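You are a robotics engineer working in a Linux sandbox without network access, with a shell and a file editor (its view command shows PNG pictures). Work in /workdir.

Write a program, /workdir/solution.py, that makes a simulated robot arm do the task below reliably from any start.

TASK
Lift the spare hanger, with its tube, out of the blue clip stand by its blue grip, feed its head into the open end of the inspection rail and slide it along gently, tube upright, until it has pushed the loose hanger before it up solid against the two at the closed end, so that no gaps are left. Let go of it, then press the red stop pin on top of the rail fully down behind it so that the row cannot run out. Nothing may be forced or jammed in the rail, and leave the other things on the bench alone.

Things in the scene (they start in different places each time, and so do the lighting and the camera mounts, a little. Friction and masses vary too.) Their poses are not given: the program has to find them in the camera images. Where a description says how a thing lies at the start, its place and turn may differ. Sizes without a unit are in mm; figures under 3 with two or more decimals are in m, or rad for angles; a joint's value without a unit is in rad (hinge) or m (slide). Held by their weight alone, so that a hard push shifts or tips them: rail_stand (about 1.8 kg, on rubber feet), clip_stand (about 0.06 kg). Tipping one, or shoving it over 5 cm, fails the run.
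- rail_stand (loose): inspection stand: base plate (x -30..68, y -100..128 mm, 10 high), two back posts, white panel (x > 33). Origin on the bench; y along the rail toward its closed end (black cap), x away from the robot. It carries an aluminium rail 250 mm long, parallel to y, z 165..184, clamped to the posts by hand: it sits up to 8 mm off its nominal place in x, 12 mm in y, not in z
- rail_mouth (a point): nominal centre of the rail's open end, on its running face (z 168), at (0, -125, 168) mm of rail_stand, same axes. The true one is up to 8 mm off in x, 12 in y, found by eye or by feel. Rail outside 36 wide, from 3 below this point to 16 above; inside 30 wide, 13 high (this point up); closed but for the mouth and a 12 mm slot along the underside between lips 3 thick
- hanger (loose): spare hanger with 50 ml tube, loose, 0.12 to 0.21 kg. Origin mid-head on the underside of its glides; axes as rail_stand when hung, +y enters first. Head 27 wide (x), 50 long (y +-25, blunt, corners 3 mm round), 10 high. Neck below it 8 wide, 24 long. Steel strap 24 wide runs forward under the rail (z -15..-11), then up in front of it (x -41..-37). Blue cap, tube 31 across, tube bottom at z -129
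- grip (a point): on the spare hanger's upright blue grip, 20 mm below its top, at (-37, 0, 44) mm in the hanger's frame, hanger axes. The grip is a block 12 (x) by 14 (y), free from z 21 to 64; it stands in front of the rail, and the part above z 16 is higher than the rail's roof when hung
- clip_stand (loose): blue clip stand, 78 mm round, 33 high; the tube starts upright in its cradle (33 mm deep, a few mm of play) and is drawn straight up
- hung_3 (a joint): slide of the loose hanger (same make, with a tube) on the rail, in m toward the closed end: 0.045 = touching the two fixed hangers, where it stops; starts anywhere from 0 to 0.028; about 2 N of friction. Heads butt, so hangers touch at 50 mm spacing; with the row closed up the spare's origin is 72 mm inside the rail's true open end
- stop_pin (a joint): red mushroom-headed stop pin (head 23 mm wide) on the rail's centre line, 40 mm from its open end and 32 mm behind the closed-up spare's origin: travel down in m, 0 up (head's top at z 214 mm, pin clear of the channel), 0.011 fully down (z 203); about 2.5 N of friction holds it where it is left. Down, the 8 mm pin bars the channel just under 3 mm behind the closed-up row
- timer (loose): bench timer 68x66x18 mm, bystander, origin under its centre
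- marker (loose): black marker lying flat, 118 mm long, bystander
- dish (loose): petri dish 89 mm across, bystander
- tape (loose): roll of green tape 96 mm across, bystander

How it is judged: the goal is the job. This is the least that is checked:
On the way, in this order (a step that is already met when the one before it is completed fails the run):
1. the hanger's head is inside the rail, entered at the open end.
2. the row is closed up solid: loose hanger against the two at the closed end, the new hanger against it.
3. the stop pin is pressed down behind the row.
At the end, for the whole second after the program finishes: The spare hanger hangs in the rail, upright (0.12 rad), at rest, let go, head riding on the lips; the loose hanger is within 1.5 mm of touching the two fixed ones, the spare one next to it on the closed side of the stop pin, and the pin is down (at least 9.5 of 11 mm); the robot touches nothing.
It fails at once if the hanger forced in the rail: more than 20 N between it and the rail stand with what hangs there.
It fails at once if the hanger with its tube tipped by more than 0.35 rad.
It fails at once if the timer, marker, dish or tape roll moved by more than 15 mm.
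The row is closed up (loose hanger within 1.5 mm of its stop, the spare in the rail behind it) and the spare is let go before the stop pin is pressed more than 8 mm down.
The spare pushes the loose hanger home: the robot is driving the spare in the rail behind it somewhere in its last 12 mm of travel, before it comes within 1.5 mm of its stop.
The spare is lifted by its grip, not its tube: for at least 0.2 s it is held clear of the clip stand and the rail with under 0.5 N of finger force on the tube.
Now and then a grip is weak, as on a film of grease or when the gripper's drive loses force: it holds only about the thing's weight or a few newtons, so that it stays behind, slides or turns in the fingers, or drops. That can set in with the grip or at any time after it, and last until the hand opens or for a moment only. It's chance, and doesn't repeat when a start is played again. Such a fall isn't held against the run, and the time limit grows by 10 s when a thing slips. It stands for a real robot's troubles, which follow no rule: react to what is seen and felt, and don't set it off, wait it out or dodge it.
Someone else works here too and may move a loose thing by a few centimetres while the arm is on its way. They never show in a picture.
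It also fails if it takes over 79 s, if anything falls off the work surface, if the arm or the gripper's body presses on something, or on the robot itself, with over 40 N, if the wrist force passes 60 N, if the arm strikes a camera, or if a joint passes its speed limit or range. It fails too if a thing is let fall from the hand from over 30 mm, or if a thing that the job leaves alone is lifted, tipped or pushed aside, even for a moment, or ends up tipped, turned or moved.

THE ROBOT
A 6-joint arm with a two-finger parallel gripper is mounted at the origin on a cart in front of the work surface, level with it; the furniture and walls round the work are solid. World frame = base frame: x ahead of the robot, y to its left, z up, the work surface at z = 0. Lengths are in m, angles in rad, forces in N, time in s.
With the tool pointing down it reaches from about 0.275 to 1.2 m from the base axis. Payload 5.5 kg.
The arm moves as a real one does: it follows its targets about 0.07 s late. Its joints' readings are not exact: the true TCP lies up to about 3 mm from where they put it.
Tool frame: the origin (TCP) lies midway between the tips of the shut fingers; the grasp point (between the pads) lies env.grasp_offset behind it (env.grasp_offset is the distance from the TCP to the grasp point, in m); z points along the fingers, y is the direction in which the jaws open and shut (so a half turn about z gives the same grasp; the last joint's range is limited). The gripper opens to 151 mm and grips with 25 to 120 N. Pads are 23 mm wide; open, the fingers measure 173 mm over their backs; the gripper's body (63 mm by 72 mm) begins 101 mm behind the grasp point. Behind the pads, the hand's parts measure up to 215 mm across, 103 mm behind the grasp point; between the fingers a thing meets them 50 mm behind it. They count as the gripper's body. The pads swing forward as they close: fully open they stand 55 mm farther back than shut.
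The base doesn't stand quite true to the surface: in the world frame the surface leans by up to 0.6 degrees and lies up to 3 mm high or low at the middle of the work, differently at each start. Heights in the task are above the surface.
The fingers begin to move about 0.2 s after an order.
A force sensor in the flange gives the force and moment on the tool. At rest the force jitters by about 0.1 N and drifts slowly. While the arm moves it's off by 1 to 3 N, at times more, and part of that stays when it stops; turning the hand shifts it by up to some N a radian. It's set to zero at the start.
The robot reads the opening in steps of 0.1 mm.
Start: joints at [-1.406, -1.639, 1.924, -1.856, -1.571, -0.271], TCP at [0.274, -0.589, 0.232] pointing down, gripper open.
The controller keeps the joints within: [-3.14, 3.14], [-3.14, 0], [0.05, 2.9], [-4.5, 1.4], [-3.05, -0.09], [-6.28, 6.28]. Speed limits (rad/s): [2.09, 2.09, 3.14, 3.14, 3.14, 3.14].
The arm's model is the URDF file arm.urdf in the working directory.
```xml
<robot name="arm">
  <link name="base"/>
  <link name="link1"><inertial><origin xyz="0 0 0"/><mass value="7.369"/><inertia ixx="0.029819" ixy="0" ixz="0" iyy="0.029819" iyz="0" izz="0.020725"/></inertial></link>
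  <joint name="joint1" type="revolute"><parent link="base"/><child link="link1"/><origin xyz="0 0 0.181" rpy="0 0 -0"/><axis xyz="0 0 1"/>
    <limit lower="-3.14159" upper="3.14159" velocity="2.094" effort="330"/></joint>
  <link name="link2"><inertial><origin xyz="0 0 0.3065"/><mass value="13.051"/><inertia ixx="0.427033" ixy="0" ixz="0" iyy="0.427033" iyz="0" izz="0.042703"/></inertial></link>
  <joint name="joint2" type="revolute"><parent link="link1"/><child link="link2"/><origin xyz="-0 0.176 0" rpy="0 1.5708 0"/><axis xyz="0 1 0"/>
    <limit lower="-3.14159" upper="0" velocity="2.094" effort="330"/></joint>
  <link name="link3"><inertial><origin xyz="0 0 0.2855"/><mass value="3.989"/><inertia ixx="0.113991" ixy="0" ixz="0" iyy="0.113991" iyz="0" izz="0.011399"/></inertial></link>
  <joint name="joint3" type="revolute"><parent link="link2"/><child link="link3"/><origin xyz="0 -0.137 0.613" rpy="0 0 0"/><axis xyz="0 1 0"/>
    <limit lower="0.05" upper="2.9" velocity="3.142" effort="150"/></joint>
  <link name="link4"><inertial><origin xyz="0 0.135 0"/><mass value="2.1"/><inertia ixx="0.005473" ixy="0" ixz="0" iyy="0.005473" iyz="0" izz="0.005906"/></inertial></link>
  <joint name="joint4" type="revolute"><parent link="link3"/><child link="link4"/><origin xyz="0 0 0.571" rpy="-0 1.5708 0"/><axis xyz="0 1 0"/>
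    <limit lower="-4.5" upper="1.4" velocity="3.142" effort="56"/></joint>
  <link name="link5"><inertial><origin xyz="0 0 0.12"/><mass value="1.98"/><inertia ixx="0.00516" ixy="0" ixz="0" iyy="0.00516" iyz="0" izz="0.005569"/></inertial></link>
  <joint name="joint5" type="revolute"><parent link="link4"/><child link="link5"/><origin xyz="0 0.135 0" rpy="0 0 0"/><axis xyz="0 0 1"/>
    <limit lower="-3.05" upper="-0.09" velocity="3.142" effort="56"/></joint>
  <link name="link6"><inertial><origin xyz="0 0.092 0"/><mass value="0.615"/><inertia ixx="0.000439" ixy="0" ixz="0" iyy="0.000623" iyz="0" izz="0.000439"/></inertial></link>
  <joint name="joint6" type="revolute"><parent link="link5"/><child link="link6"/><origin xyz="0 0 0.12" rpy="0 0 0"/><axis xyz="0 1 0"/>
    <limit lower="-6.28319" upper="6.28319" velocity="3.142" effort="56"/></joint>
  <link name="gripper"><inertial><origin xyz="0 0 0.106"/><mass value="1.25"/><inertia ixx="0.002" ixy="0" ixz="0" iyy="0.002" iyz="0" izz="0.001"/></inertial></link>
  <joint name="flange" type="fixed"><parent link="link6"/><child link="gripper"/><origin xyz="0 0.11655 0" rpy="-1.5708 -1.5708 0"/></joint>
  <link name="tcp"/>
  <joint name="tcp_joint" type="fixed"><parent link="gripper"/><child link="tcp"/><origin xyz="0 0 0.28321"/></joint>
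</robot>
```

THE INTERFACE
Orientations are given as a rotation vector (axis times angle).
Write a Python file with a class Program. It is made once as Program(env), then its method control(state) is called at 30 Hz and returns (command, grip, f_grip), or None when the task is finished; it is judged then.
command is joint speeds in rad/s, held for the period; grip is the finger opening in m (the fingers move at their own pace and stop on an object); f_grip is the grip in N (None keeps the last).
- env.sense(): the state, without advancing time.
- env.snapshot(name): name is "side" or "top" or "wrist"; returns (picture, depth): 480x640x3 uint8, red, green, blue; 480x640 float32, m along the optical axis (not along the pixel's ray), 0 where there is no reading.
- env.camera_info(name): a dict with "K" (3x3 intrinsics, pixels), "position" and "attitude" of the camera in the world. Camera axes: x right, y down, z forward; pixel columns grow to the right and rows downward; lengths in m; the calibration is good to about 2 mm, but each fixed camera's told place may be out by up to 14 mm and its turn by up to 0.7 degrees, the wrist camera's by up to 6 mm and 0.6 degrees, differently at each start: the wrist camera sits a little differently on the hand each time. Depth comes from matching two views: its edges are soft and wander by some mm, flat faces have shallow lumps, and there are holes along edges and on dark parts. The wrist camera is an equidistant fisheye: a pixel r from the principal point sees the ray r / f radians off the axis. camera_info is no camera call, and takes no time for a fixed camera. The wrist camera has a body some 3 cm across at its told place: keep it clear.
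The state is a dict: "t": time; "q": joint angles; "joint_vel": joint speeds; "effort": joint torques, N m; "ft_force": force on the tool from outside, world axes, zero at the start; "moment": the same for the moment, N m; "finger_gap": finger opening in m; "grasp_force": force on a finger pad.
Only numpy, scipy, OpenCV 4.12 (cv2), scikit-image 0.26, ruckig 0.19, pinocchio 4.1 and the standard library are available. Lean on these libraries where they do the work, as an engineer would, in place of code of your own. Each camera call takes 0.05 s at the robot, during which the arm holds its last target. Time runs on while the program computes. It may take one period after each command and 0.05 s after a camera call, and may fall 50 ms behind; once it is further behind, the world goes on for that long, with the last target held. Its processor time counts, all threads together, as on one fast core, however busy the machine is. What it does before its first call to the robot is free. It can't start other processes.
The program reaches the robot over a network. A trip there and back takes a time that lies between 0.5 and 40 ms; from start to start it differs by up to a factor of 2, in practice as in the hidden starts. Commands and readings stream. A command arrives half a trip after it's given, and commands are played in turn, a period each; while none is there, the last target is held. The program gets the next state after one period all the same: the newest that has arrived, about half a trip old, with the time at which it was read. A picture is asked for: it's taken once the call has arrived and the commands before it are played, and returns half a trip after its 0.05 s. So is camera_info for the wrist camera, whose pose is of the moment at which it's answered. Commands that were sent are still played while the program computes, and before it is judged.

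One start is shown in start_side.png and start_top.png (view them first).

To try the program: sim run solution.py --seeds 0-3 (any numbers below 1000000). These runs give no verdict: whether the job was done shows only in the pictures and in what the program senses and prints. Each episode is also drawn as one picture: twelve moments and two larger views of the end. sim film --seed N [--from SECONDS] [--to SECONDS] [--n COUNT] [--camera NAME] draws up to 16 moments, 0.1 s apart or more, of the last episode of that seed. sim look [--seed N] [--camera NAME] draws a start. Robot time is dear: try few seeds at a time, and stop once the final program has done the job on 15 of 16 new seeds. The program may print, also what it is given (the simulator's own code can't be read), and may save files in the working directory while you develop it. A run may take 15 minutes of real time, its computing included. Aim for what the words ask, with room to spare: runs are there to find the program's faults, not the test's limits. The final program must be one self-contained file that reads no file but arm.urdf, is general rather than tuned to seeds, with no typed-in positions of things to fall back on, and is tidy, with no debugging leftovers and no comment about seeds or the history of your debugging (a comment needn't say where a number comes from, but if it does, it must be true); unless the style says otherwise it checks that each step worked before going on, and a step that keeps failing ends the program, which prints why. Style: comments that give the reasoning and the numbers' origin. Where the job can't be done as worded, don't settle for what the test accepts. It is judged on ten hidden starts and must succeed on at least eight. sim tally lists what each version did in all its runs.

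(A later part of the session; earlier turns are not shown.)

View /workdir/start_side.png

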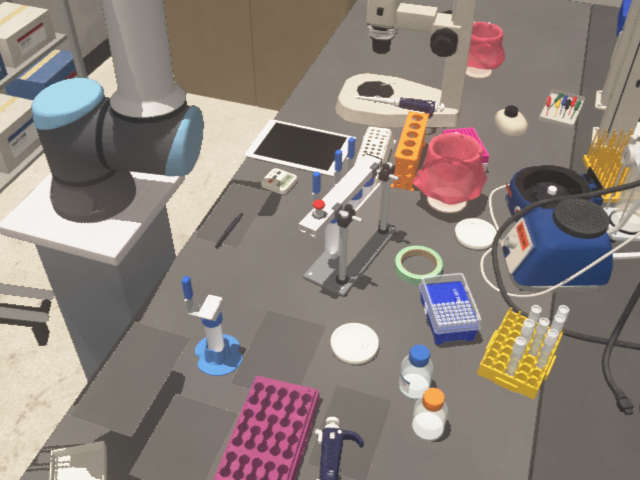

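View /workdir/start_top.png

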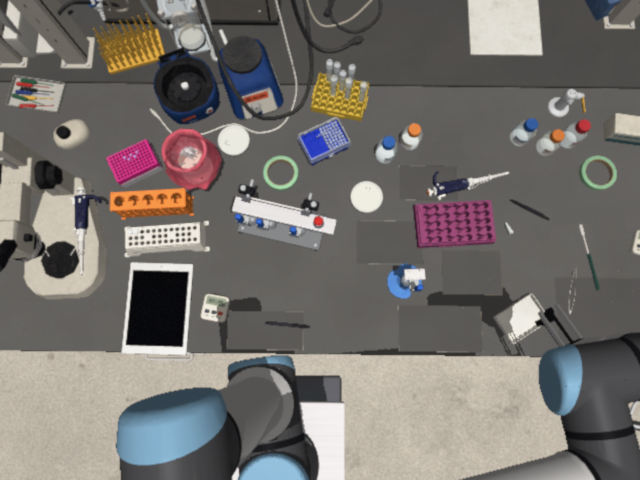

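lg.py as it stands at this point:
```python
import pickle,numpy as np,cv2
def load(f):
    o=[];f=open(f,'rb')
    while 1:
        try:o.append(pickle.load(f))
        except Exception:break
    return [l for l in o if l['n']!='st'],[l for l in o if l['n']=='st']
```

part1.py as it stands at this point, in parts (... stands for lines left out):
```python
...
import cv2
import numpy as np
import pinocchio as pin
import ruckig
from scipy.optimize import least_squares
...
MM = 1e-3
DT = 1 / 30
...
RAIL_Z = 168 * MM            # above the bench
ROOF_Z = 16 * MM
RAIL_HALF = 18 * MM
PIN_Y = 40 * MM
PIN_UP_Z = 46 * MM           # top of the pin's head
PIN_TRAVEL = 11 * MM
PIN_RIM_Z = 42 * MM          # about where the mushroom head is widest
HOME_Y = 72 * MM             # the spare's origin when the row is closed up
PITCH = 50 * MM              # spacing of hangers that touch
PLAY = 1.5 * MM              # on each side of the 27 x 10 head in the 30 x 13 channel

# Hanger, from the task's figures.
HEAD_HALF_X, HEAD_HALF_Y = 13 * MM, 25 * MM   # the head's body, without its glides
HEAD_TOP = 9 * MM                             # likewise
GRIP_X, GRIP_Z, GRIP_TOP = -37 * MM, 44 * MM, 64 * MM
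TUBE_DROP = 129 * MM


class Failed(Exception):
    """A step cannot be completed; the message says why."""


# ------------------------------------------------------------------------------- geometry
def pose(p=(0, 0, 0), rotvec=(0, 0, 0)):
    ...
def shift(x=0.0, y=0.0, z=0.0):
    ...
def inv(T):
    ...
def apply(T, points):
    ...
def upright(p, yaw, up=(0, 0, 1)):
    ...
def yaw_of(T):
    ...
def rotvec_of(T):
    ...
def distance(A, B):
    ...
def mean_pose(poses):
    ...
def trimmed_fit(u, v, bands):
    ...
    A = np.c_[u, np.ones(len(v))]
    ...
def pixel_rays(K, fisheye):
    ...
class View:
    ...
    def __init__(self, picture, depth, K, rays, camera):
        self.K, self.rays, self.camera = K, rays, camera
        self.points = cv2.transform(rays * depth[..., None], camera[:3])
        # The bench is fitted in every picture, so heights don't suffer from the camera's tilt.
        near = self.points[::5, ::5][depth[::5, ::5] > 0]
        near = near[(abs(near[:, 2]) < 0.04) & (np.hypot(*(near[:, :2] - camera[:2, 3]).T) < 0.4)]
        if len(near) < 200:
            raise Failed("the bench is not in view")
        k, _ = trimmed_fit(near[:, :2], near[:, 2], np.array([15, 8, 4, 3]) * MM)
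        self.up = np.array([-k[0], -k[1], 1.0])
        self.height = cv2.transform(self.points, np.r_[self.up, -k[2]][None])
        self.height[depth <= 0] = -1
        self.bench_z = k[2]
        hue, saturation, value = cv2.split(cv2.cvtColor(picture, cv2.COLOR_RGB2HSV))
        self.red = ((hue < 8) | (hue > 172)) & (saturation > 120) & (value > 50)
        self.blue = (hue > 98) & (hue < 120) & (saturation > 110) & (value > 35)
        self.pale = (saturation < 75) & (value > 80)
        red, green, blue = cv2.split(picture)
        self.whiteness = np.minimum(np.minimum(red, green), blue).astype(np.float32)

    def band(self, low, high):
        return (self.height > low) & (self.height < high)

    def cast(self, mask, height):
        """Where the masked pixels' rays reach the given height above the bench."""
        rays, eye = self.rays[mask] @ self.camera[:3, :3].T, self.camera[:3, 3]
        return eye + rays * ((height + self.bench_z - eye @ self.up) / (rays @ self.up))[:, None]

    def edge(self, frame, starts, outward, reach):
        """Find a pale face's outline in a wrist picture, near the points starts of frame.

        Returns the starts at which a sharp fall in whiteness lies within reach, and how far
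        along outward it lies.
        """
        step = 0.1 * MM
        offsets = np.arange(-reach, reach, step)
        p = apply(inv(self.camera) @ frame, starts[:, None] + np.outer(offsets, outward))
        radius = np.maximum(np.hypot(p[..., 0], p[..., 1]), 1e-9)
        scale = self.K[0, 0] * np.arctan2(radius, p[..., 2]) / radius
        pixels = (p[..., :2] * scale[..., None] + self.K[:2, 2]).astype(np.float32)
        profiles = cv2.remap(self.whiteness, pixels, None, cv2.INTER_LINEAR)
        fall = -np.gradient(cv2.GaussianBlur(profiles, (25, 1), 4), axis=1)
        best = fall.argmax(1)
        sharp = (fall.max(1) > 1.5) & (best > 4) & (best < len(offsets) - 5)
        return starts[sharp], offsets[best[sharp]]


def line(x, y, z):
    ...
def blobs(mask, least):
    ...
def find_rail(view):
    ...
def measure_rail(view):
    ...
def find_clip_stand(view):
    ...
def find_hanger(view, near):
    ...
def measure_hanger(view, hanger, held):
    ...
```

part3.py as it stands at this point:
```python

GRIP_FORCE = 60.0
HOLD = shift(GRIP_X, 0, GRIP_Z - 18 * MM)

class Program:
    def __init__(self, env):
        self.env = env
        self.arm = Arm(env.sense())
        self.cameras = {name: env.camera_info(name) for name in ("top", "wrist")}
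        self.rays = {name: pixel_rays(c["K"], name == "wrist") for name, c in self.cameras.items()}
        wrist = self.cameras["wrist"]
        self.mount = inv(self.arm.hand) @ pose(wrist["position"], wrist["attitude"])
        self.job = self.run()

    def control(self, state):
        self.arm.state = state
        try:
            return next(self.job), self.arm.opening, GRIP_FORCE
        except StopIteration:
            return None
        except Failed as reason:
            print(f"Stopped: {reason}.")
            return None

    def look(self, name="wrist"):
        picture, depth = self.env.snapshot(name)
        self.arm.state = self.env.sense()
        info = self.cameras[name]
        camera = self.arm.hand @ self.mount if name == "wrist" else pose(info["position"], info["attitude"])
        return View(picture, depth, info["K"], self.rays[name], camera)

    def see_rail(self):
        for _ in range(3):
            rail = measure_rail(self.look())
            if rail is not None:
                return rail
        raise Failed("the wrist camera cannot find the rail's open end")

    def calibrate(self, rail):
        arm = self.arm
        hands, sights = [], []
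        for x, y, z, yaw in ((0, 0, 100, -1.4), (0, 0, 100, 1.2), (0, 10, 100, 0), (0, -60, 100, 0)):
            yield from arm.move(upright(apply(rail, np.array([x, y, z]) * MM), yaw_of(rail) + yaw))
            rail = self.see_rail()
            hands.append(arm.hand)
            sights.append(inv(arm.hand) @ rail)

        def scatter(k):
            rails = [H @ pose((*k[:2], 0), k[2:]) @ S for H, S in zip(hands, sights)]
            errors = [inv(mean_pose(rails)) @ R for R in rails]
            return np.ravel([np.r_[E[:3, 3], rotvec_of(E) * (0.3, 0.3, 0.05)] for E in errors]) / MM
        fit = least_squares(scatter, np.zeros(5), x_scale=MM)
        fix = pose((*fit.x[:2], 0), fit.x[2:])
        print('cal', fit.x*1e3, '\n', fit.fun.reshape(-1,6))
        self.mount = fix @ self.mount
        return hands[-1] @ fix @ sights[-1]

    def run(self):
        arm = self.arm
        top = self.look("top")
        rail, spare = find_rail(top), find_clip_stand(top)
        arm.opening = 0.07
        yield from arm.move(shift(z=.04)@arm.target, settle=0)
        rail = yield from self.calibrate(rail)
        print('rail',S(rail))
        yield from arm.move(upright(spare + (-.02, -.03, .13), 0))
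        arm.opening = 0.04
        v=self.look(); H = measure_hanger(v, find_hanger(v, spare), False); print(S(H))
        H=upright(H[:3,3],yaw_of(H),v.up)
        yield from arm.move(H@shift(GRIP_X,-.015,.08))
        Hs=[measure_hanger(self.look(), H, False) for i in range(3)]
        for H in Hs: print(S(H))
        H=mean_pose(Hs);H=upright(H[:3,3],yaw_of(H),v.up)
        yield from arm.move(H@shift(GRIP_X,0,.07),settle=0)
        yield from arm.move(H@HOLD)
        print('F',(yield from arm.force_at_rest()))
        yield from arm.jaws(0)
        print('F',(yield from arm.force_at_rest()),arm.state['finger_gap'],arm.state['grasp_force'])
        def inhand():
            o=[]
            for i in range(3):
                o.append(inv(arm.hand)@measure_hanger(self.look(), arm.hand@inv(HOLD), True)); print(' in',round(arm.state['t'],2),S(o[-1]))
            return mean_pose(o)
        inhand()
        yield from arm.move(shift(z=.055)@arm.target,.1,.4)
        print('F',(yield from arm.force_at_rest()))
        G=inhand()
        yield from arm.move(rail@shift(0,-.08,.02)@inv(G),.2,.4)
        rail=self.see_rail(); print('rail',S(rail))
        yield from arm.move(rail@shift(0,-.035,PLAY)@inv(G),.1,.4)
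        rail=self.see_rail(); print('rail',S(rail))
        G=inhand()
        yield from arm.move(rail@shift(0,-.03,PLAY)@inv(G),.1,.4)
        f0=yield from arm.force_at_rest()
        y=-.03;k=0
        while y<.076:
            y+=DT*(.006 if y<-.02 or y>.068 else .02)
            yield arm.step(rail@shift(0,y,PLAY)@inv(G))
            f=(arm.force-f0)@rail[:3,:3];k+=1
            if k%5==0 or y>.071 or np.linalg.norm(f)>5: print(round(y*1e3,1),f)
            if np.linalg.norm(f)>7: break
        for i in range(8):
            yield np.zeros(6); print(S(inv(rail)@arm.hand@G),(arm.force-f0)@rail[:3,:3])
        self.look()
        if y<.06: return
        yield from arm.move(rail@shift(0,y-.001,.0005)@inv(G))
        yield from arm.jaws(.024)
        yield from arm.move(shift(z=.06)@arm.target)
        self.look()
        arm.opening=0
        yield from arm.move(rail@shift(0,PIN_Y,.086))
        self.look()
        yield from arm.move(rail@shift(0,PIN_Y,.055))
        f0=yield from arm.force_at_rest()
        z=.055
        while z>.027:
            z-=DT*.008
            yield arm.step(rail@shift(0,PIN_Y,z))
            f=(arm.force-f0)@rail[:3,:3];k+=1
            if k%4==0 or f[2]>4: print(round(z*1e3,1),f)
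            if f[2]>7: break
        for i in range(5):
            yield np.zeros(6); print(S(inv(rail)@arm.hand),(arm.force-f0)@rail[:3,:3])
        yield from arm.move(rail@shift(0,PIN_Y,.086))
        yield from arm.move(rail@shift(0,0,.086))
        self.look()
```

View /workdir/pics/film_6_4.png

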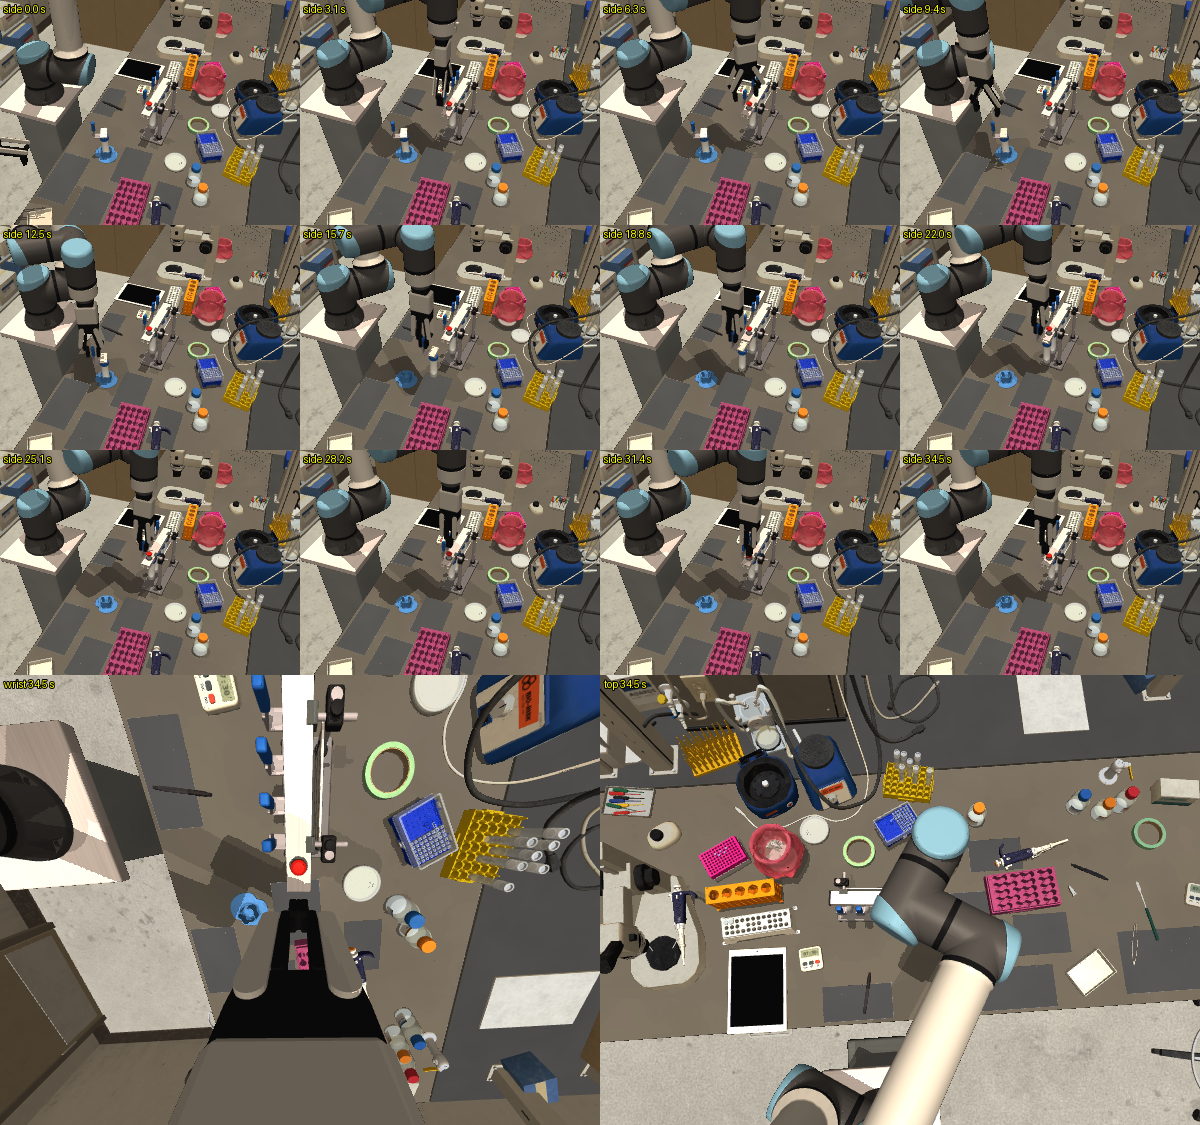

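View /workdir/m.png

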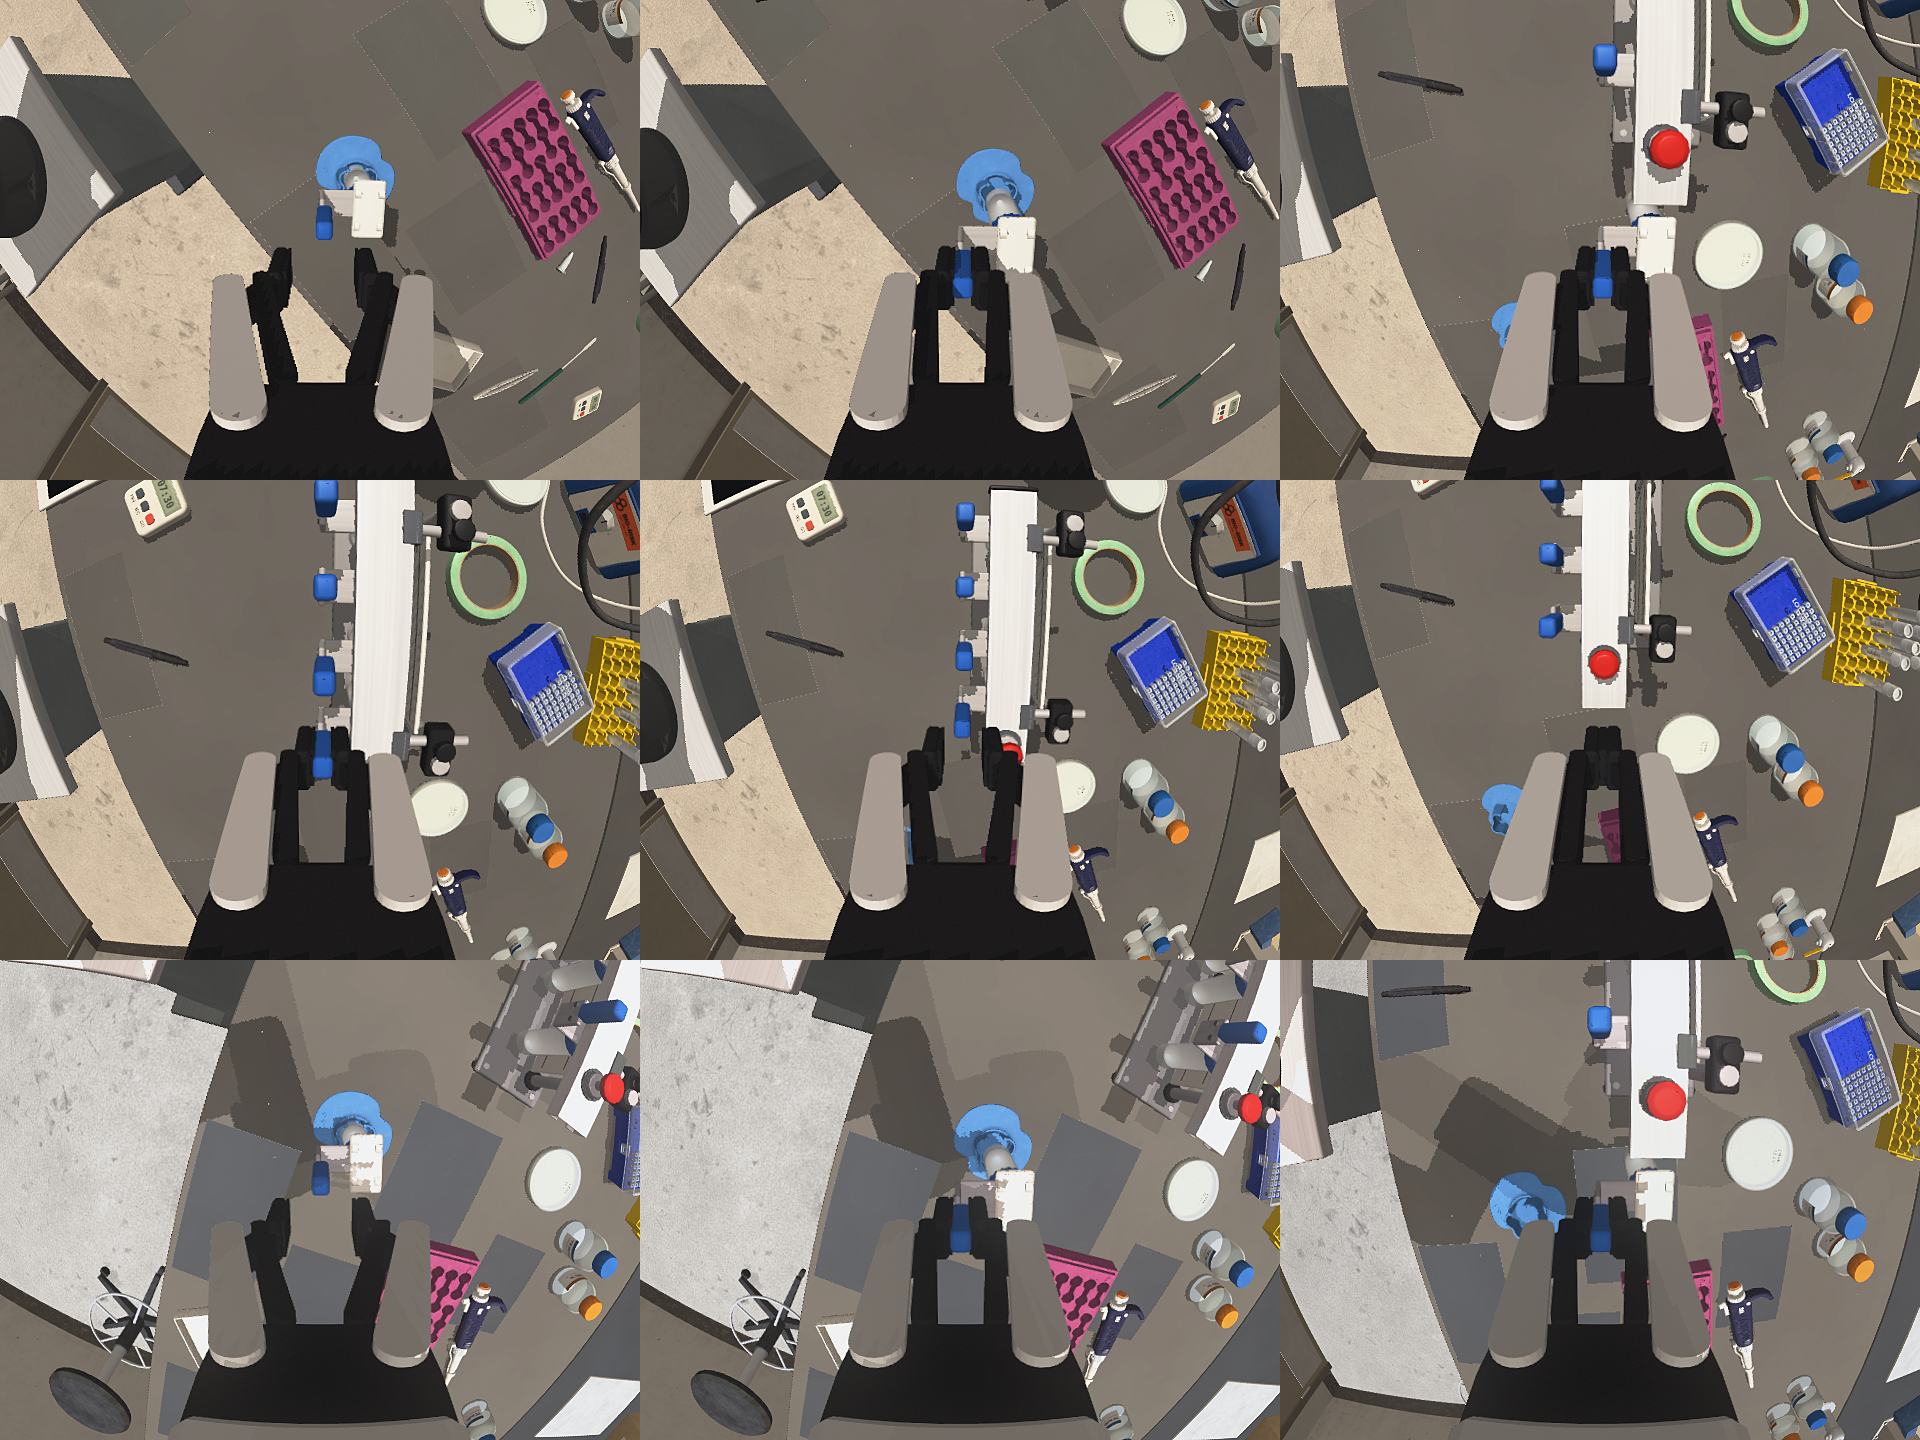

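```bash
cd /workdir; python3 - <<'E'
s=open('part1.py').read()
s=s.replace('''blue).astype(np.float32)

''','''blue).astype(np.float32)
        self.blueness = cv2.subtract(blue, red).astype(np.float32)

''')
s=s.replace('''def edge(self, frame, starts, outward, reach):
        """Find a pale face's outline in a wrist picture, near the points starts of frame.

        Returns the starts at which a sharp fall in whiteness lies within reach, and how far
        along outward it lies.''','''def edge(self, frame, starts, outward, reach, blue=False):
        """Find a pale or blue face's outline in a wrist picture, near the points starts of frame.

        Returns the starts at which a sharp fall in that colour lies within reach, and how far
        along outward it lies.''')
s=s.replace("cv2.remap(self.whiteness, pixels, None, cv2.INTER_LINEAR)","cv2.remap(colour, pixels, None, cv2.INTER_LINEAR)")
s=s.replace("        profiles = cv2","        colour = self.blueness if blue else self.whiteness\n        profiles = cv2")
s+='''

def measure_foot(view, near):
    """Centre of the clip stand's round foot in a wrist picture, or None if too little shows."""
    foot = view.cast(view.blue & view.band(-5 * MM, 10 * MM), 3 * MM)[:, :2]
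    foot = foot[np.hypot(*(foot - near[:2]).T) < 0.1]
    if len(foot) < 200:
        return None
    centre, radius = cv2.minEnclosingCircle((foot / MM).astype(np.float32))
    return np.array(centre) * MM if abs(radius * MM - FOOT_RADIUS) < 2 * MM else None


def measure_row(view, rail):
    """How far inside the mouth each hanger in a wrist picture is, nearest first, by its grip."""
    eye_y = (inv(rail) @ view.camera)[1, 3]
    row = []
    for top in blobs(view.blue & view.band(RAIL_Z + GRIP_TOP - 5 * MM, RAIL_Z + GRIP_TOP + 6 * MM), 60):
        x, y, _ = apply(inv(rail), view.points[top]).mean(0)
        if abs(x - GRIP_X) < 8 * MM:
            # Only on the side away from the camera is the outline that of the grip's top.
            side = np.sign(y - eye_y)
            starts = line(x + np.arange(-3, 4) * MM, y + side * GRIP_HALF_Y, GRIP_TOP - 2 * MM)
            _, offsets = view.edge(rail, starts, (0, side, 0), 4 * MM, blue=True)
            row.append(y + side * np.median(offsets) if len(offsets) else y)
    return sorted(row)


def measure_pin(view, rail):
    """How far down the stop pin is, from the depth of its crown."""
    x, y, z = apply(inv(rail), view.points[view.red & (view.height > RAIL_Z)]).T
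    crown = np.hypot(x, y - PIN_Y) < 4 * MM
    return PIN_UP_Z - np.median(z[crown]) if crown.any() else 0.0
'''
s=s.replace("TUBE_DROP = 129 * MM\n","GRIP_HALF_Y = 7 * MM\nTUBE_DROP = 129 * MM\nFOOT_RADIUS = 39 * MM                         # of the clip stand\n")
open('part1.py','w').write(s)
E
cat >> part2.py <<'E'

    def creep(self, goal, speed, zero, limit, give=False):
        """Go slowly to goal's place. Returns False if a force over limit ends the move early.

        zero is the force reading without contact. With give, the hand yields to forces across
        its path, so that a head that rubs in the channel centres itself.
        """
        start = self.target
        travel = goal[:3, 3] - start[:3, 3]
        length = max(np.linalg.norm(travel), 1e-6)
        ahead, aside = travel / length, np.zeros(3)
        for gone in np.linspace(0, length, int(length / (speed * DT)) + 2)[1:]:
            force = self.force - zero
            if np.linalg.norm(force) > limit:
                return False
            if give:
                # The first 2 N may be sensor error. Against contacts of about 10 N/mm, 0.3 mm/s
                # per newton settles in 0.3 s, slow enough for the arm's lag.
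                across = force - (force @ ahead) * ahead
                excess = across * (1 - 2.0 / max(np.linalg.norm(across), 2.0))
                aside = np.clip(aside + 0.3 * MM * excess * DT, -PLAY, PLAY)
            yield self.step(pose(gone * ahead + aside) @ start)
        return True
E
cat > part3.py <<'E'


# ------------------------------------------------------------------------------------ job

GRIP_FORCE = 60.0            # N; keeps the hanger from turning when its head is pushed
# Hand in the hanger's frame. The pads' centre, 18 mm behind the TCP, is on the grip point.
HOLD = shift(GRIP_X, 0, GRIP_Z - 18 * MM)
PICK_OPENING = 40 * MM
RAIL_OPENING = 18 * MM       # frees the grip, yet the inner finger's back clears the pin's head
CLEAR_Z = 100 * MM           # TCP height in the rail's frame that passes well over the grips
LIFT = 55 * MM               # the cradle is 33 mm deep
# Nearly 8 N/mm or less builds up behind a blocked head and the arm stops about 0.13 s late, so at
# these speeds a stop at 7 N stays below the 20 N allowed, and well above the row's 2 N friction.
TOUCH_SPEED, SLIDE_SPEED = 5 * MM, 12 * MM
STOP_FORCE = 7.0
WAITING_Y = -HEAD_HALF_Y - 10 * MM    # spare's origin with head and mouth both in plain view
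INSIDE_Y = HEAD_HALF_Y + 1 * MM       # the same with the whole head on the lips
TRIES = 4


def has_slipped(before, after):
    """Whether two poses of the hanger in the hand differ by clearly more than their noise."""
    return (after is None or distance(before, after) > 1.5 * MM
            or np.linalg.norm(rotvec_of(inv(before) @ after)) > 0.04)


class Program:
    def __init__(self, env):
        self.env = env
        self.arm = Arm(env.sense())
        self.cameras = {name: env.camera_info(name) for name in ("top", "wrist")}
        self.rays = {name: pixel_rays(c["K"], name == "wrist") for name, c in self.cameras.items()}
        wrist = self.cameras["wrist"]
        self.mount = inv(self.arm.hand) @ pose(wrist["position"], wrist["attitude"])
        self.rail = None        # latest pose of the rail
        self.seat = None        # pose of the spare as it stood in the clip stand
        self.held = None        # pose of the spare in the hand
        self.zero = None        # force reading with the spare held free
        self.job = self.run()

    def control(self, state):
        self.arm.state = state
        try:
            return next(self.job), self.arm.opening, GRIP_FORCE
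        except StopIteration:
            self.say("done")
        except Failed as reason:
            self.say(f"giving up: {reason}")
        return None

    def say(self, text):
        print(f"{self.arm.state['t']:5.1f} s  {text}")

    def run(self):
        self.survey()
        yield from self.calibrate()
        for _ in range(TRIES):
            yield from self.grasp()
            if (yield from self.lift()) and (yield from self.feed()):
                break
            yield from self.put_back()
        else:
            raise Failed("the spare keeps slipping in the fingers")
        yield from self.close_row()
        yield from self.press_pin()

    # ---- looking (the arm is at rest for each of these)

    def look(self, name="wrist"):
        picture, depth = self.env.snapshot(name)
        self.arm.state = self.env.sense()
        info = self.cameras[name]
        if name == "wrist":
            camera = self.arm.hand @ self.mount
        else:
            camera = pose(info["position"], info["attitude"])
        return View(picture, depth, info["K"], self.rays[name], camera)

    def average(self, measure, count):
        """Mean pose from several wrist pictures, as the depth's lumps differ in each, or None."""
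        poses = [measure(self.look()) for _ in range(count)]
        poses = [T for T in poses if T is not None]
        return mean_pose(poses) if poses else None

    def survey(self):
        for _ in range(TRIES):
            view = self.look("top")
            self.rail, spare = find_rail(view), find_clip_stand(view)
            if self.rail is not None and spare is not None:
                self.seat = upright(spare, yaw_of(self.rail))
                return
        raise Failed("the top camera cannot find the " + ("rail" if self.rail is None else "spare"))

    def see_rail(self, count=1):
        """Update the rail's pose, backing away for a wider view if its mouth doesn't show."""
        for _ in range(TRIES):
            rail = self.average(measure_rail, count)
            if rail is not None:
                self.rail = rail
                return
            yield from self.arm.move(self.arm.target @ shift(0, -20 * MM, 25 * MM), 0.1, 0.4)
        raise Failed("the wrist camera cannot find the rail's open end")

    def gripping(self):
        """The 12 mm grip reads as an opening of about 10 mm."""
        return 7 * MM < self.arm.state["finger_gap"] < 15 * MM

    def see_held(self, count=2):
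        """Update the spare's pose in the hand. Returns whether it has stayed put."""
        expected = self.arm.hand @ self.held
        hanger = self.average(lambda view: measure_hanger(view, expected, held=True), count)
        if hanger is None or not self.gripping():
            return False
        before, self.held = self.held, inv(self.arm.hand) @ hanger
        return not has_slipped(before, self.held)

    # ---- steps

    def calibrate(self):
        """Correct the wrist camera's mount so that the rail lies alike from several hand poses.

        Turning the hand shows the mount's sideways offset and tilt, and shifting it shows its yaw.
        Its height stays unknown, which matters only for the pin, and that is pressed by feel.
        """
        arm = self.arm
        arm.opening = PICK_OPENING
        rise = self.rail[2, 3] + CLEAR_Z - arm.target[2, 3]
        yield from arm.move(shift(z=max(rise, 0)) @ arm.target, settle=0)
        for _ in range(TRIES):
            hands, sights = [], []
            for yaw, back in ((-1.4, 40 * MM), (1.2, 10 * MM), (0, 10 * MM), (0, 90 * MM)):
                above = apply(self.rail, np.array([0, PIN_Y / 2, CLEAR_Z]))
                yield from arm.move(upright(above, yaw_of(self.rail) + yaw) @ shift(y=-back))
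                yield from self.see_rail()
                hands.append(arm.hand)
                sights.append(inv(arm.hand) @ self.rail)

            def scatter(k):
                rails = [H @ pose((*k[:2], 0), k[2:]) @ S for H, S in zip(hands, sights)]
                errors = inv(mean_pose(rails)) @ np.array(rails)
                # Tilt is measured over the whole bench and so weighs more than yaw.
                return np.ravel([(E[:3, 3], rotvec_of(E) * (0.3, 0.3, 0.05)) for E in errors]) / MM

            fit = least_squares(scatter, np.zeros(5), x_scale=MM)
            if abs(fit.fun).max() < 0.8:
                fix = pose((*fit.x[:2], 0), fit.x[2:])
                self.mount, self.rail = fix @ self.mount, hands[-1] @ fix @ sights[-1]
                return
            self.say("the views of the rail disagree, as if it was moved; looking again")
        raise Failed("the wrist camera cannot be calibrated on the rail")

    def see_standing(self):
        """Update the seat from the spare standing in it. Returns how far off it was, or None."""
        def measure(view):
            rough = find_hanger(view, self.seat[:3, 3])
            return None if rough is None else measure_hanger(view, rough, held=False)

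        hanger = self.average(measure, 2)
        if hanger is None:
            return None
        # The hand stays upright if the spare leans in its cradle, and goes where the grip is.
        grip = np.array([GRIP_X, 0, GRIP_Z])
        before = self.seat
        self.seat = upright(apply(hanger, grip), yaw_of(hanger), self.rail[:3, 2]) @ pose(-grip)
        return distance(before, self.seat)

    def grasp(self):
        arm = self.arm
        arm.opening = PICK_OPENING
        far, close = shift(GRIP_X / 2, -40 * MM, 130 * MM), shift(GRIP_X, -15 * MM, 80 * MM)
        for _ in range(TRIES):
            yield from arm.move(self.seat @ far)
            if self.see_standing() is None:
                continue
            yield from arm.move(self.seat @ close)
            moved = self.see_standing()
            if moved is None or moved > 5 * MM:
                continue
            above = self.seat @ shift(GRIP_X, 0, GRIP_TOP + 12 * MM)
            yield from arm.move(above, settle=0)
            yield from arm.move(self.seat @ HOLD, 0.1)
            # A last look before the jaws shut, in case the stand was moved meanwhile.
            hanger = measure_hanger(self.look(), self.seat, held=True)
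            if hanger is not None and distance(hanger, self.seat) < 6 * MM:
                yield from arm.jaws(0)
                self.held = inv(HOLD)
                self.see_held()
                if self.gripping():
                    return
                yield from arm.jaws(PICK_OPENING)
            self.say("the grip is not between the fingers; looking again")
            yield from arm.move(above, 0.1, settle=0)
        raise Failed("the spare cannot be found standing upright and taken by its grip")

    def lift(self):
        """Draw the tube straight up, checking the hold halfway up the cradle and clear of it."""
        for height in (16 * MM, LIFT):
            yield from self.arm.move(self.seat @ shift(z=height) @ HOLD, 0.1, 0.4)
            if not self.see_held():
                return False
        return True

    def put_back(self):
        """Stand a spare that has slipped in its cradle again, for a fresh grip."""
        arm = self.arm
        self.say("the spare has slipped " + ("in" if self.gripping() else "out of") + " the fingers")
        if self.gripping():
            if np.hypot(*(inv(self.seat) @ arm.hand @ self.held)[:2, 3]) > 15 * MM:
                yield from arm.move(self.seat @ shift(z=LIFT) @ inv(self.held), 0.2, 0.4)
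                self.see_held(1)
                foot = measure_foot(self.look(), self.seat[:3, 3])
                if foot is not None and np.hypot(*(foot - self.seat[:2, 3])) > 3 * MM:
                    self.seat[:2, 3] = foot
            height = (inv(self.seat) @ arm.hand @ self.held)[2, 3]
            yield from arm.move(self.seat @ shift(z=height) @ inv(self.held), 0.1, 0.4)
            zero = yield from arm.force_at_rest(3)
            yield from arm.creep(self.seat @ shift(z=0.5 * MM) @ inv(self.held), 20 * MM, zero, 4.0)
        yield from arm.jaws(PICK_OPENING)
        yield from arm.move(shift(z=50 * MM) @ arm.target, settle=0)

    def along(self, y, z=PLAY):
        """Hand pose that puts the spare's origin y inside the mouth, by default mid-channel."""
        return self.rail @ shift(0, y, z) @ inv(self.held)

    def depth_in_rail(self):
        return (inv(self.rail) @ self.arm.target @ self.held)[1, 3]

    def slide(self, y, speed):
        """Slide the spare along the rail to y. Returns False if something stops it."""
        goal = pose(self.rail[:3, 1] * (y - self.depth_in_rail())) @ self.arm.target
        return (yield from self.arm.creep(goal, speed, self.zero, STOP_FORCE, give=True))

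    def feed(self):
        """Carry the spare over and feed its whole head in. Returns False if it slips first."""
        arm = self.arm
        # The first stop leaves 60 mm before the mouth, in case the stand has been moved.
        stand_off = -HEAD_HALF_Y - 60 * MM
        beside = self.depth_in_rail() - WAITING_Y
        if beside > 0:
            yield from arm.move(pose(-beside * self.rail[:3, 1]) @ arm.target, 0.2, 0.4, settle=0)
        yield from arm.move(self.along(stand_off, 20 * MM), 0.2, 0.4)
        if not self.see_held():
            return False
        yield from self.see_rail()
        for _ in range(TRIES):
            yield from arm.move(self.along(WAITING_Y), 0.1, 0.4)
            yield from self.see_rail(2)
            if not self.see_held(4):
                return False
            yield from arm.move(self.along(-HEAD_HALF_Y - 3 * MM), 0.05, 0.4, settle=0.1)
            self.zero = yield from arm.force_at_rest()
            # Slowly until the leading glides, which stand proud of the head, are in.
            if ((yield from self.slide(-HEAD_HALF_Y + 10 * MM, TOUCH_SPEED))
                    and (yield from self.slide(INSIDE_Y, SLIDE_SPEED))):
                return True
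            self.say("the head caught in the mouth; drawing back to line up again")
            goal = pose(self.rail[:3, 1] * (WAITING_Y - self.depth_in_rail())) @ arm.target
            yield from arm.move(goal, 2 * SLIDE_SPEED)
        raise Failed("the head will not go into the rail without force")

    def push_home(self):
        """Push the row together. Returns whether it came up solid where it should."""
        # The stages are shorter than the 18 mm of slip that would take the grip out of the pads.
        start, near = self.depth_in_rail(), HOME_Y - 4 * MM
        stages = np.linspace(start, near, int((near - start) / (15 * MM)) + 2) if start < near else []
        for y in stages:
            free = yield from self.slide(y, SLIDE_SPEED)
            yield from self.arm.wait(0.1)
            row = measure_row(self.look(), self.rail)
            if not (free and self.gripping() and row and abs(row[0] - y) < 3 * MM):
                self.say("the spare has slipped in the fingers" if free else "the spare sticks")
                return False
        stopped = not (yield from self.slide(HOME_Y + 5 * MM, TOUCH_SPEED))
        return stopped and self.depth_in_rail() > HOME_Y - 1 * MM

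    def let_go(self):
        """Ease off the push, lower the head to the lips, open, and rise clear of the grips."""
        arm = self.arm
        yield from arm.wait(0.1)
        # Arm and grip give about 0.2 mm per newton. 2 N are left on, so the heads stay together.
        push = (self.zero - arm.force) @ self.rail[:3, 1]
        ease = self.rail[:3, :3] @ (0, -0.2 * MM * np.clip(push - 2, 0, 10), -0.8 * PLAY)
        yield from arm.move(pose(ease) @ arm.target, SLIDE_SPEED, settle=0)
        yield from arm.jaws(RAIL_OPENING)
        yield from arm.move(pose(55 * MM * self.rail[:3, 2]) @ arm.target, 0.15, settle=0)

    def inspect(self):
        """From above the mouth: the places of the spare and the loose hanger, and the pin's travel."""
        yield from self.arm.move(self.rail @ shift(0, 5 * MM, CLEAR_Z))
        yield from self.see_rail()
        views = [self.look() for _ in range(3)]
        rows = [row[:2] for row in (measure_row(view, self.rail) for view in views)
                if len(row) >= 2 and row[1] < HOME_Y + 1.5 * PITCH]
        if not rows:
            raise Failed("the spare and the loose hanger are not both to be seen in the rail")
        return (*np.median(rows, 0), np.median([measure_pin(view, self.rail) for view in views]))

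    def grasp_in_rail(self, y):
        arm = self.arm
        arm.opening = RAIL_OPENING
        self.held = inv(HOLD)
        yield from arm.move(self.along(y, 55 * MM))
        yield from arm.jaws(RAIL_OPENING)
        yield from arm.move(self.along(y, 0), 0.06)
        yield from arm.jaws(0)
        yield from arm.move(self.along(y - 0.5 * MM), SLIDE_SPEED)
        self.zero = yield from arm.force_at_rest()

    def close_row(self):
        """Push until the row both feels solid and, once let go, is seen to have no gaps."""
        spare = None
        for _ in range(TRIES):
            if spare is not None:
                yield from self.grasp_in_rail(spare)
            solid = yield from self.push_home()
            yield from self.let_go()
            self.arm.opening = PICK_OPENING
            spare, loose, _ = yield from self.inspect()
            short = max(HOME_Y - spare, HOME_Y + PITCH - loose)
            if solid and short < 1 * MM:
                return
            self.say(f"the row is not known to be solid: it looks {short / MM:.1f} mm short")
        raise Failed("the row cannot be closed up, so the pin is left up")

    def press_pin(self):
        """Press with the shut fingertips until the pin bottoms, then look at the result."""
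        arm = self.arm
        arm.opening = 0.0
        # The camera's height on the hand, and so the pin's, is uncertain by 6 mm.
        margin = 9 * MM
        for _ in range(TRIES):
            crown = self.rail @ shift(0, PIN_Y, PIN_UP_Z)
            yield from arm.move(crown @ shift(z=35 * MM), settle=0)
            yield from arm.jaws(0)
            yield from arm.move(crown @ shift(z=margin), 0.1)
            zero = yield from arm.force_at_rest()
            yield from arm.creep(crown @ shift(z=-PIN_TRAVEL - margin), 7 * MM, zero, STOP_FORCE)
            yield from arm.move(crown @ shift(z=35 * MM), 0.1, settle=0)
            spare, loose, travel = yield from self.inspect()
            self.say(f"spare {spare / MM:.1f} mm and loose hanger {loose / MM:.1f} mm inside the "
                     f"mouth, pin {travel / MM:.1f} mm down")
            if travel > PIN_TRAVEL - 0.8 * MM:
                return
        raise Failed("the stop pin will not go fully down")
E
cat > a4.py <<'E'
exec(open('part1.py').read());from lg import *
np.set_printoptions(precision=2,suppress=True)
for f in ['312839','334168']:
    L,_=load(f'd/r_{f}.pkl')
    V=lambda l:View(l['im'],l['d'],l['c']['K'],pixel_rays(l['c']['K'],1),l['hand']@l['mount'])
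    r=measure_rail(V(L[-1]))
    for i in (-5,-4,-3,-2,-1): print(np.array(measure_row(V(L[i]),r))*1e3,measure_pin(V(L[i]),r)*1e3)
E
python3 a4.py
cat >> dbg.py <<'E'
    def see_held(s,count=2):
        r=super().see_held(count)
        if not r or count==4: s.say(f' held {r} {S(s.held)} gap {s.arm.state["finger_gap"]*1e3:.1f}')
        return r
    def slide(s,y,speed):
        g=super().slide(y,speed);F=[]
        while 1:
            try: v=next(g)
            except StopIteration as e: r=e.value;break
            F.append((s.arm.force-s.zero)@s.rail[:3,:3]); yield v
        if len(F)>5:
            s.F=getattr(s,'F',[])+F
        if not r or y>.075: s.say(f' slide {r} y={s.depth_in_rail()*1e3:.1f} fmin {np.min(s.F[:-10] or s.F,0)} fmax {np.max(s.F[:-10] or s.F,0)}')
        return r
_ls=least_squares
def least_squares(*a,**k):
    f=_ls(*a,**k); print('cal',f.x*1e3,round(abs(f.fun).max(),2)); return f
E
cat > probe.py <<'E'
_Q=Program
class Program(_Q):
    def push_home(s):
        arm=s.arm;c=arm.target
        for d in [(1,0,0),(-1,0,0),(0,0,1),(0,0,-1)]:
            z=yield from arm.force_at_rest()
            yield from arm.creep(c@pose(np.array(d)*.004),.001,z,1.5)
            print('probe',d,distance(arm.hand,c)*1e3)
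            yield from arm.move(c,.01)
        return (yield from super().push_home())
E
cat part1.py part2.py part3.py dbg.py probe.py > t.py; sim run t.py --seeds 0,1
```

```text
[-35.79  87.48] 0.849866304028446
[ 72.45 121.88 171.43 219.27] 0.0
[ 72.32 121.28 171.18 219.85] 0.0
[ 71.84 121.31 170.1 ] 0.1046021188094437
[ 71.66 120.2  163.99] 11.422551292330816
[-35.42  83.07] -0.08159752621185457
[ 72.32 122.37 171.68 215.59] 0.0
[ 72.51 122.05 171.48 221.53] 0.0
[ 72.2  122.08 171.3 ] -0.6150428180754647
[ 72.32 121.55 166.14] 11.41653750544437
seed 0: stopped at 42.30 s: the program stopped with an error, or used up its computing time (42.3 s, 0.11 s of it while the program computed)
  peaks (forces smoothed over 0.04 s; joint_speed as a share of its limit): {'wrist_N': 7.89, 'joint_speed': 0.47}
  printed:
    Traceback (most recent call last):
      File "/workdir/t.py", line 778, in control
        return super().control(st)
               ~~~~~~~~~~~~~~~^^^^
      File "/workdir/t.py", line 459, in control
        return next(self.job), self.arm.opening, GRIP_FORCE
               ~~~~^^^^^^^^^^
      File "/workdir/t.py", line 479, in run
        yield from self.close_row()
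      File "/workdir/t.py", line 733, in close_row
        spare, loose, _ = yield from self.inspect()
                          ^^^^^^^^^^^^^^^^^^^^^^^^^
      File "/workdir/t.py", line 706, in inspect
        views = [self.look() for _ in range(3)]
                 ~~~~~~~~~^^
      File "/workdir/t.py", line 485, in look
        picture, depth = self.env.snapshot(name)
                         ~~~~~~~~~~~~~~~~~^^^^^^
      File "/workdir/t.py", line 770, in snapshot
        pickle.dump(dict(n=n,im=im,d=d,c=p.cameras[n],mount=p.mount,hand=p.arm.hand_at(s.e.sense()['q']),t=s.e.sense()['t']),p.f); p.f.flush()
        ~~~~~~~~~~~^^^^^^^^^^^^^^^^^^^^^^^^^^^^^^^^^^^^^^^^^^^^^^^^^^^^^^^^^^^^^^^^^^^^^^^^^^^^^^^^^^^^^^^^^^^^^^^^^^^^^^^^^^^^^^
    OSError: [Errno 27] File too large
    log d/r_332461.pkl
    cal [ -0.07   3.6    3.43 -11.42   0.53] 0.59
     17.7 s   held True [ 36.58   0.66 -26.69   0.81  -0.01   0.01] gap 9.7
    probe (1, 0, 0) 1.7283090114098538
    probe (-1, 0, 0) 1.510162209515547
    probe (0, 0, 1) 0.8349577214283084
    probe (0, 0, -1) 2.4072016954992113
     39.8 s   slide False y=74.4 fmin [-1.16 -2.42 -0.93] fmax [0.23 0.72 0.87]
seed 1: stopped at 43.46 s: the program stopped with an error, or used up its computing time (43.46 s)
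  peaks (forces smoothed over 0.04 s; joint_speed as a share of its limit): {'wrist_N': 8.42, 'joint_speed': 0.47}
  printed:
    Traceback (most recent call last):
      File "/workdir/t.py", line 778, in control
        return super().control(st)
               ~~~~~~~~~~~~~~~^^^^
      File "/workdir/t.py", line 459, in control
        return next(self.job), self.arm.opening, GRIP_FORCE
               ~~~~^^^^^^^^^^
      File "/workdir/t.py", line 479, in run
        yield from self.close_row()
      File "/workdir/t.py", line 733, in close_row
        spare, loose, _ = yield from self.inspect()
                          ^^^^^^^^^^^^^^^^^^^^^^^^^
      File "/workdir/t.py", line 706, in inspect
        views = [self.look() for _ in range(3)]
                 ~~~~~~~~~^^
      File "/workdir/t.py", line 485, in look
        picture, depth = self.env.snapshot(name)
                         ~~~~~~~~~~~~~~~~~^^^^^^
      File "/workdir/t.py", line 770, in snapshot
        pickle.dump(dict(n=n,im=im,d=d,c=p.cameras[n],mount=p.mount,hand=p.arm.hand_at(s.e.sense()['q']),t=s.e.sense()['t']),p.f); p.f.flush()
        ~~~~~~~~~~~^^^^^^^^^^^^^^^^^^^^^^^^^^^^^^^^^^^^^^^^^^^^^^^^^^^^^^^^^^^^^^^^^^^^^^^^^^^^^^^^^^^^^^^^^^^^^^^^^^^^^^^^^^^^^^
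    OSError: [Errno 27] File too large
    log d/r_333763.pkl
    cal [ 5.29  3.54  4.17 -5.23 -2.83] 0.21
     18.9 s   held True [ 36.79   0.73 -26.53  -0.38  -0.02   0.03] gap 9.7
    probe (1, 0, 0) 1.4441113003629336
    probe (-1, 0, 0) 1.839069352203603
    probe (0, 0, 1) 0.6517913381989403
    probe (0, 0, -1) 2.565135040116424
     40.9 s   slide False y=74.3 fmin [-1.16 -2.12 -0.73] fmax [0.24 1.09 0.62]
seed 0 drawn, picture: /workdir/pics/film_8_0.png
seed 1 drawn, picture: /workdir/pics/film_8_1.png
2 run
```

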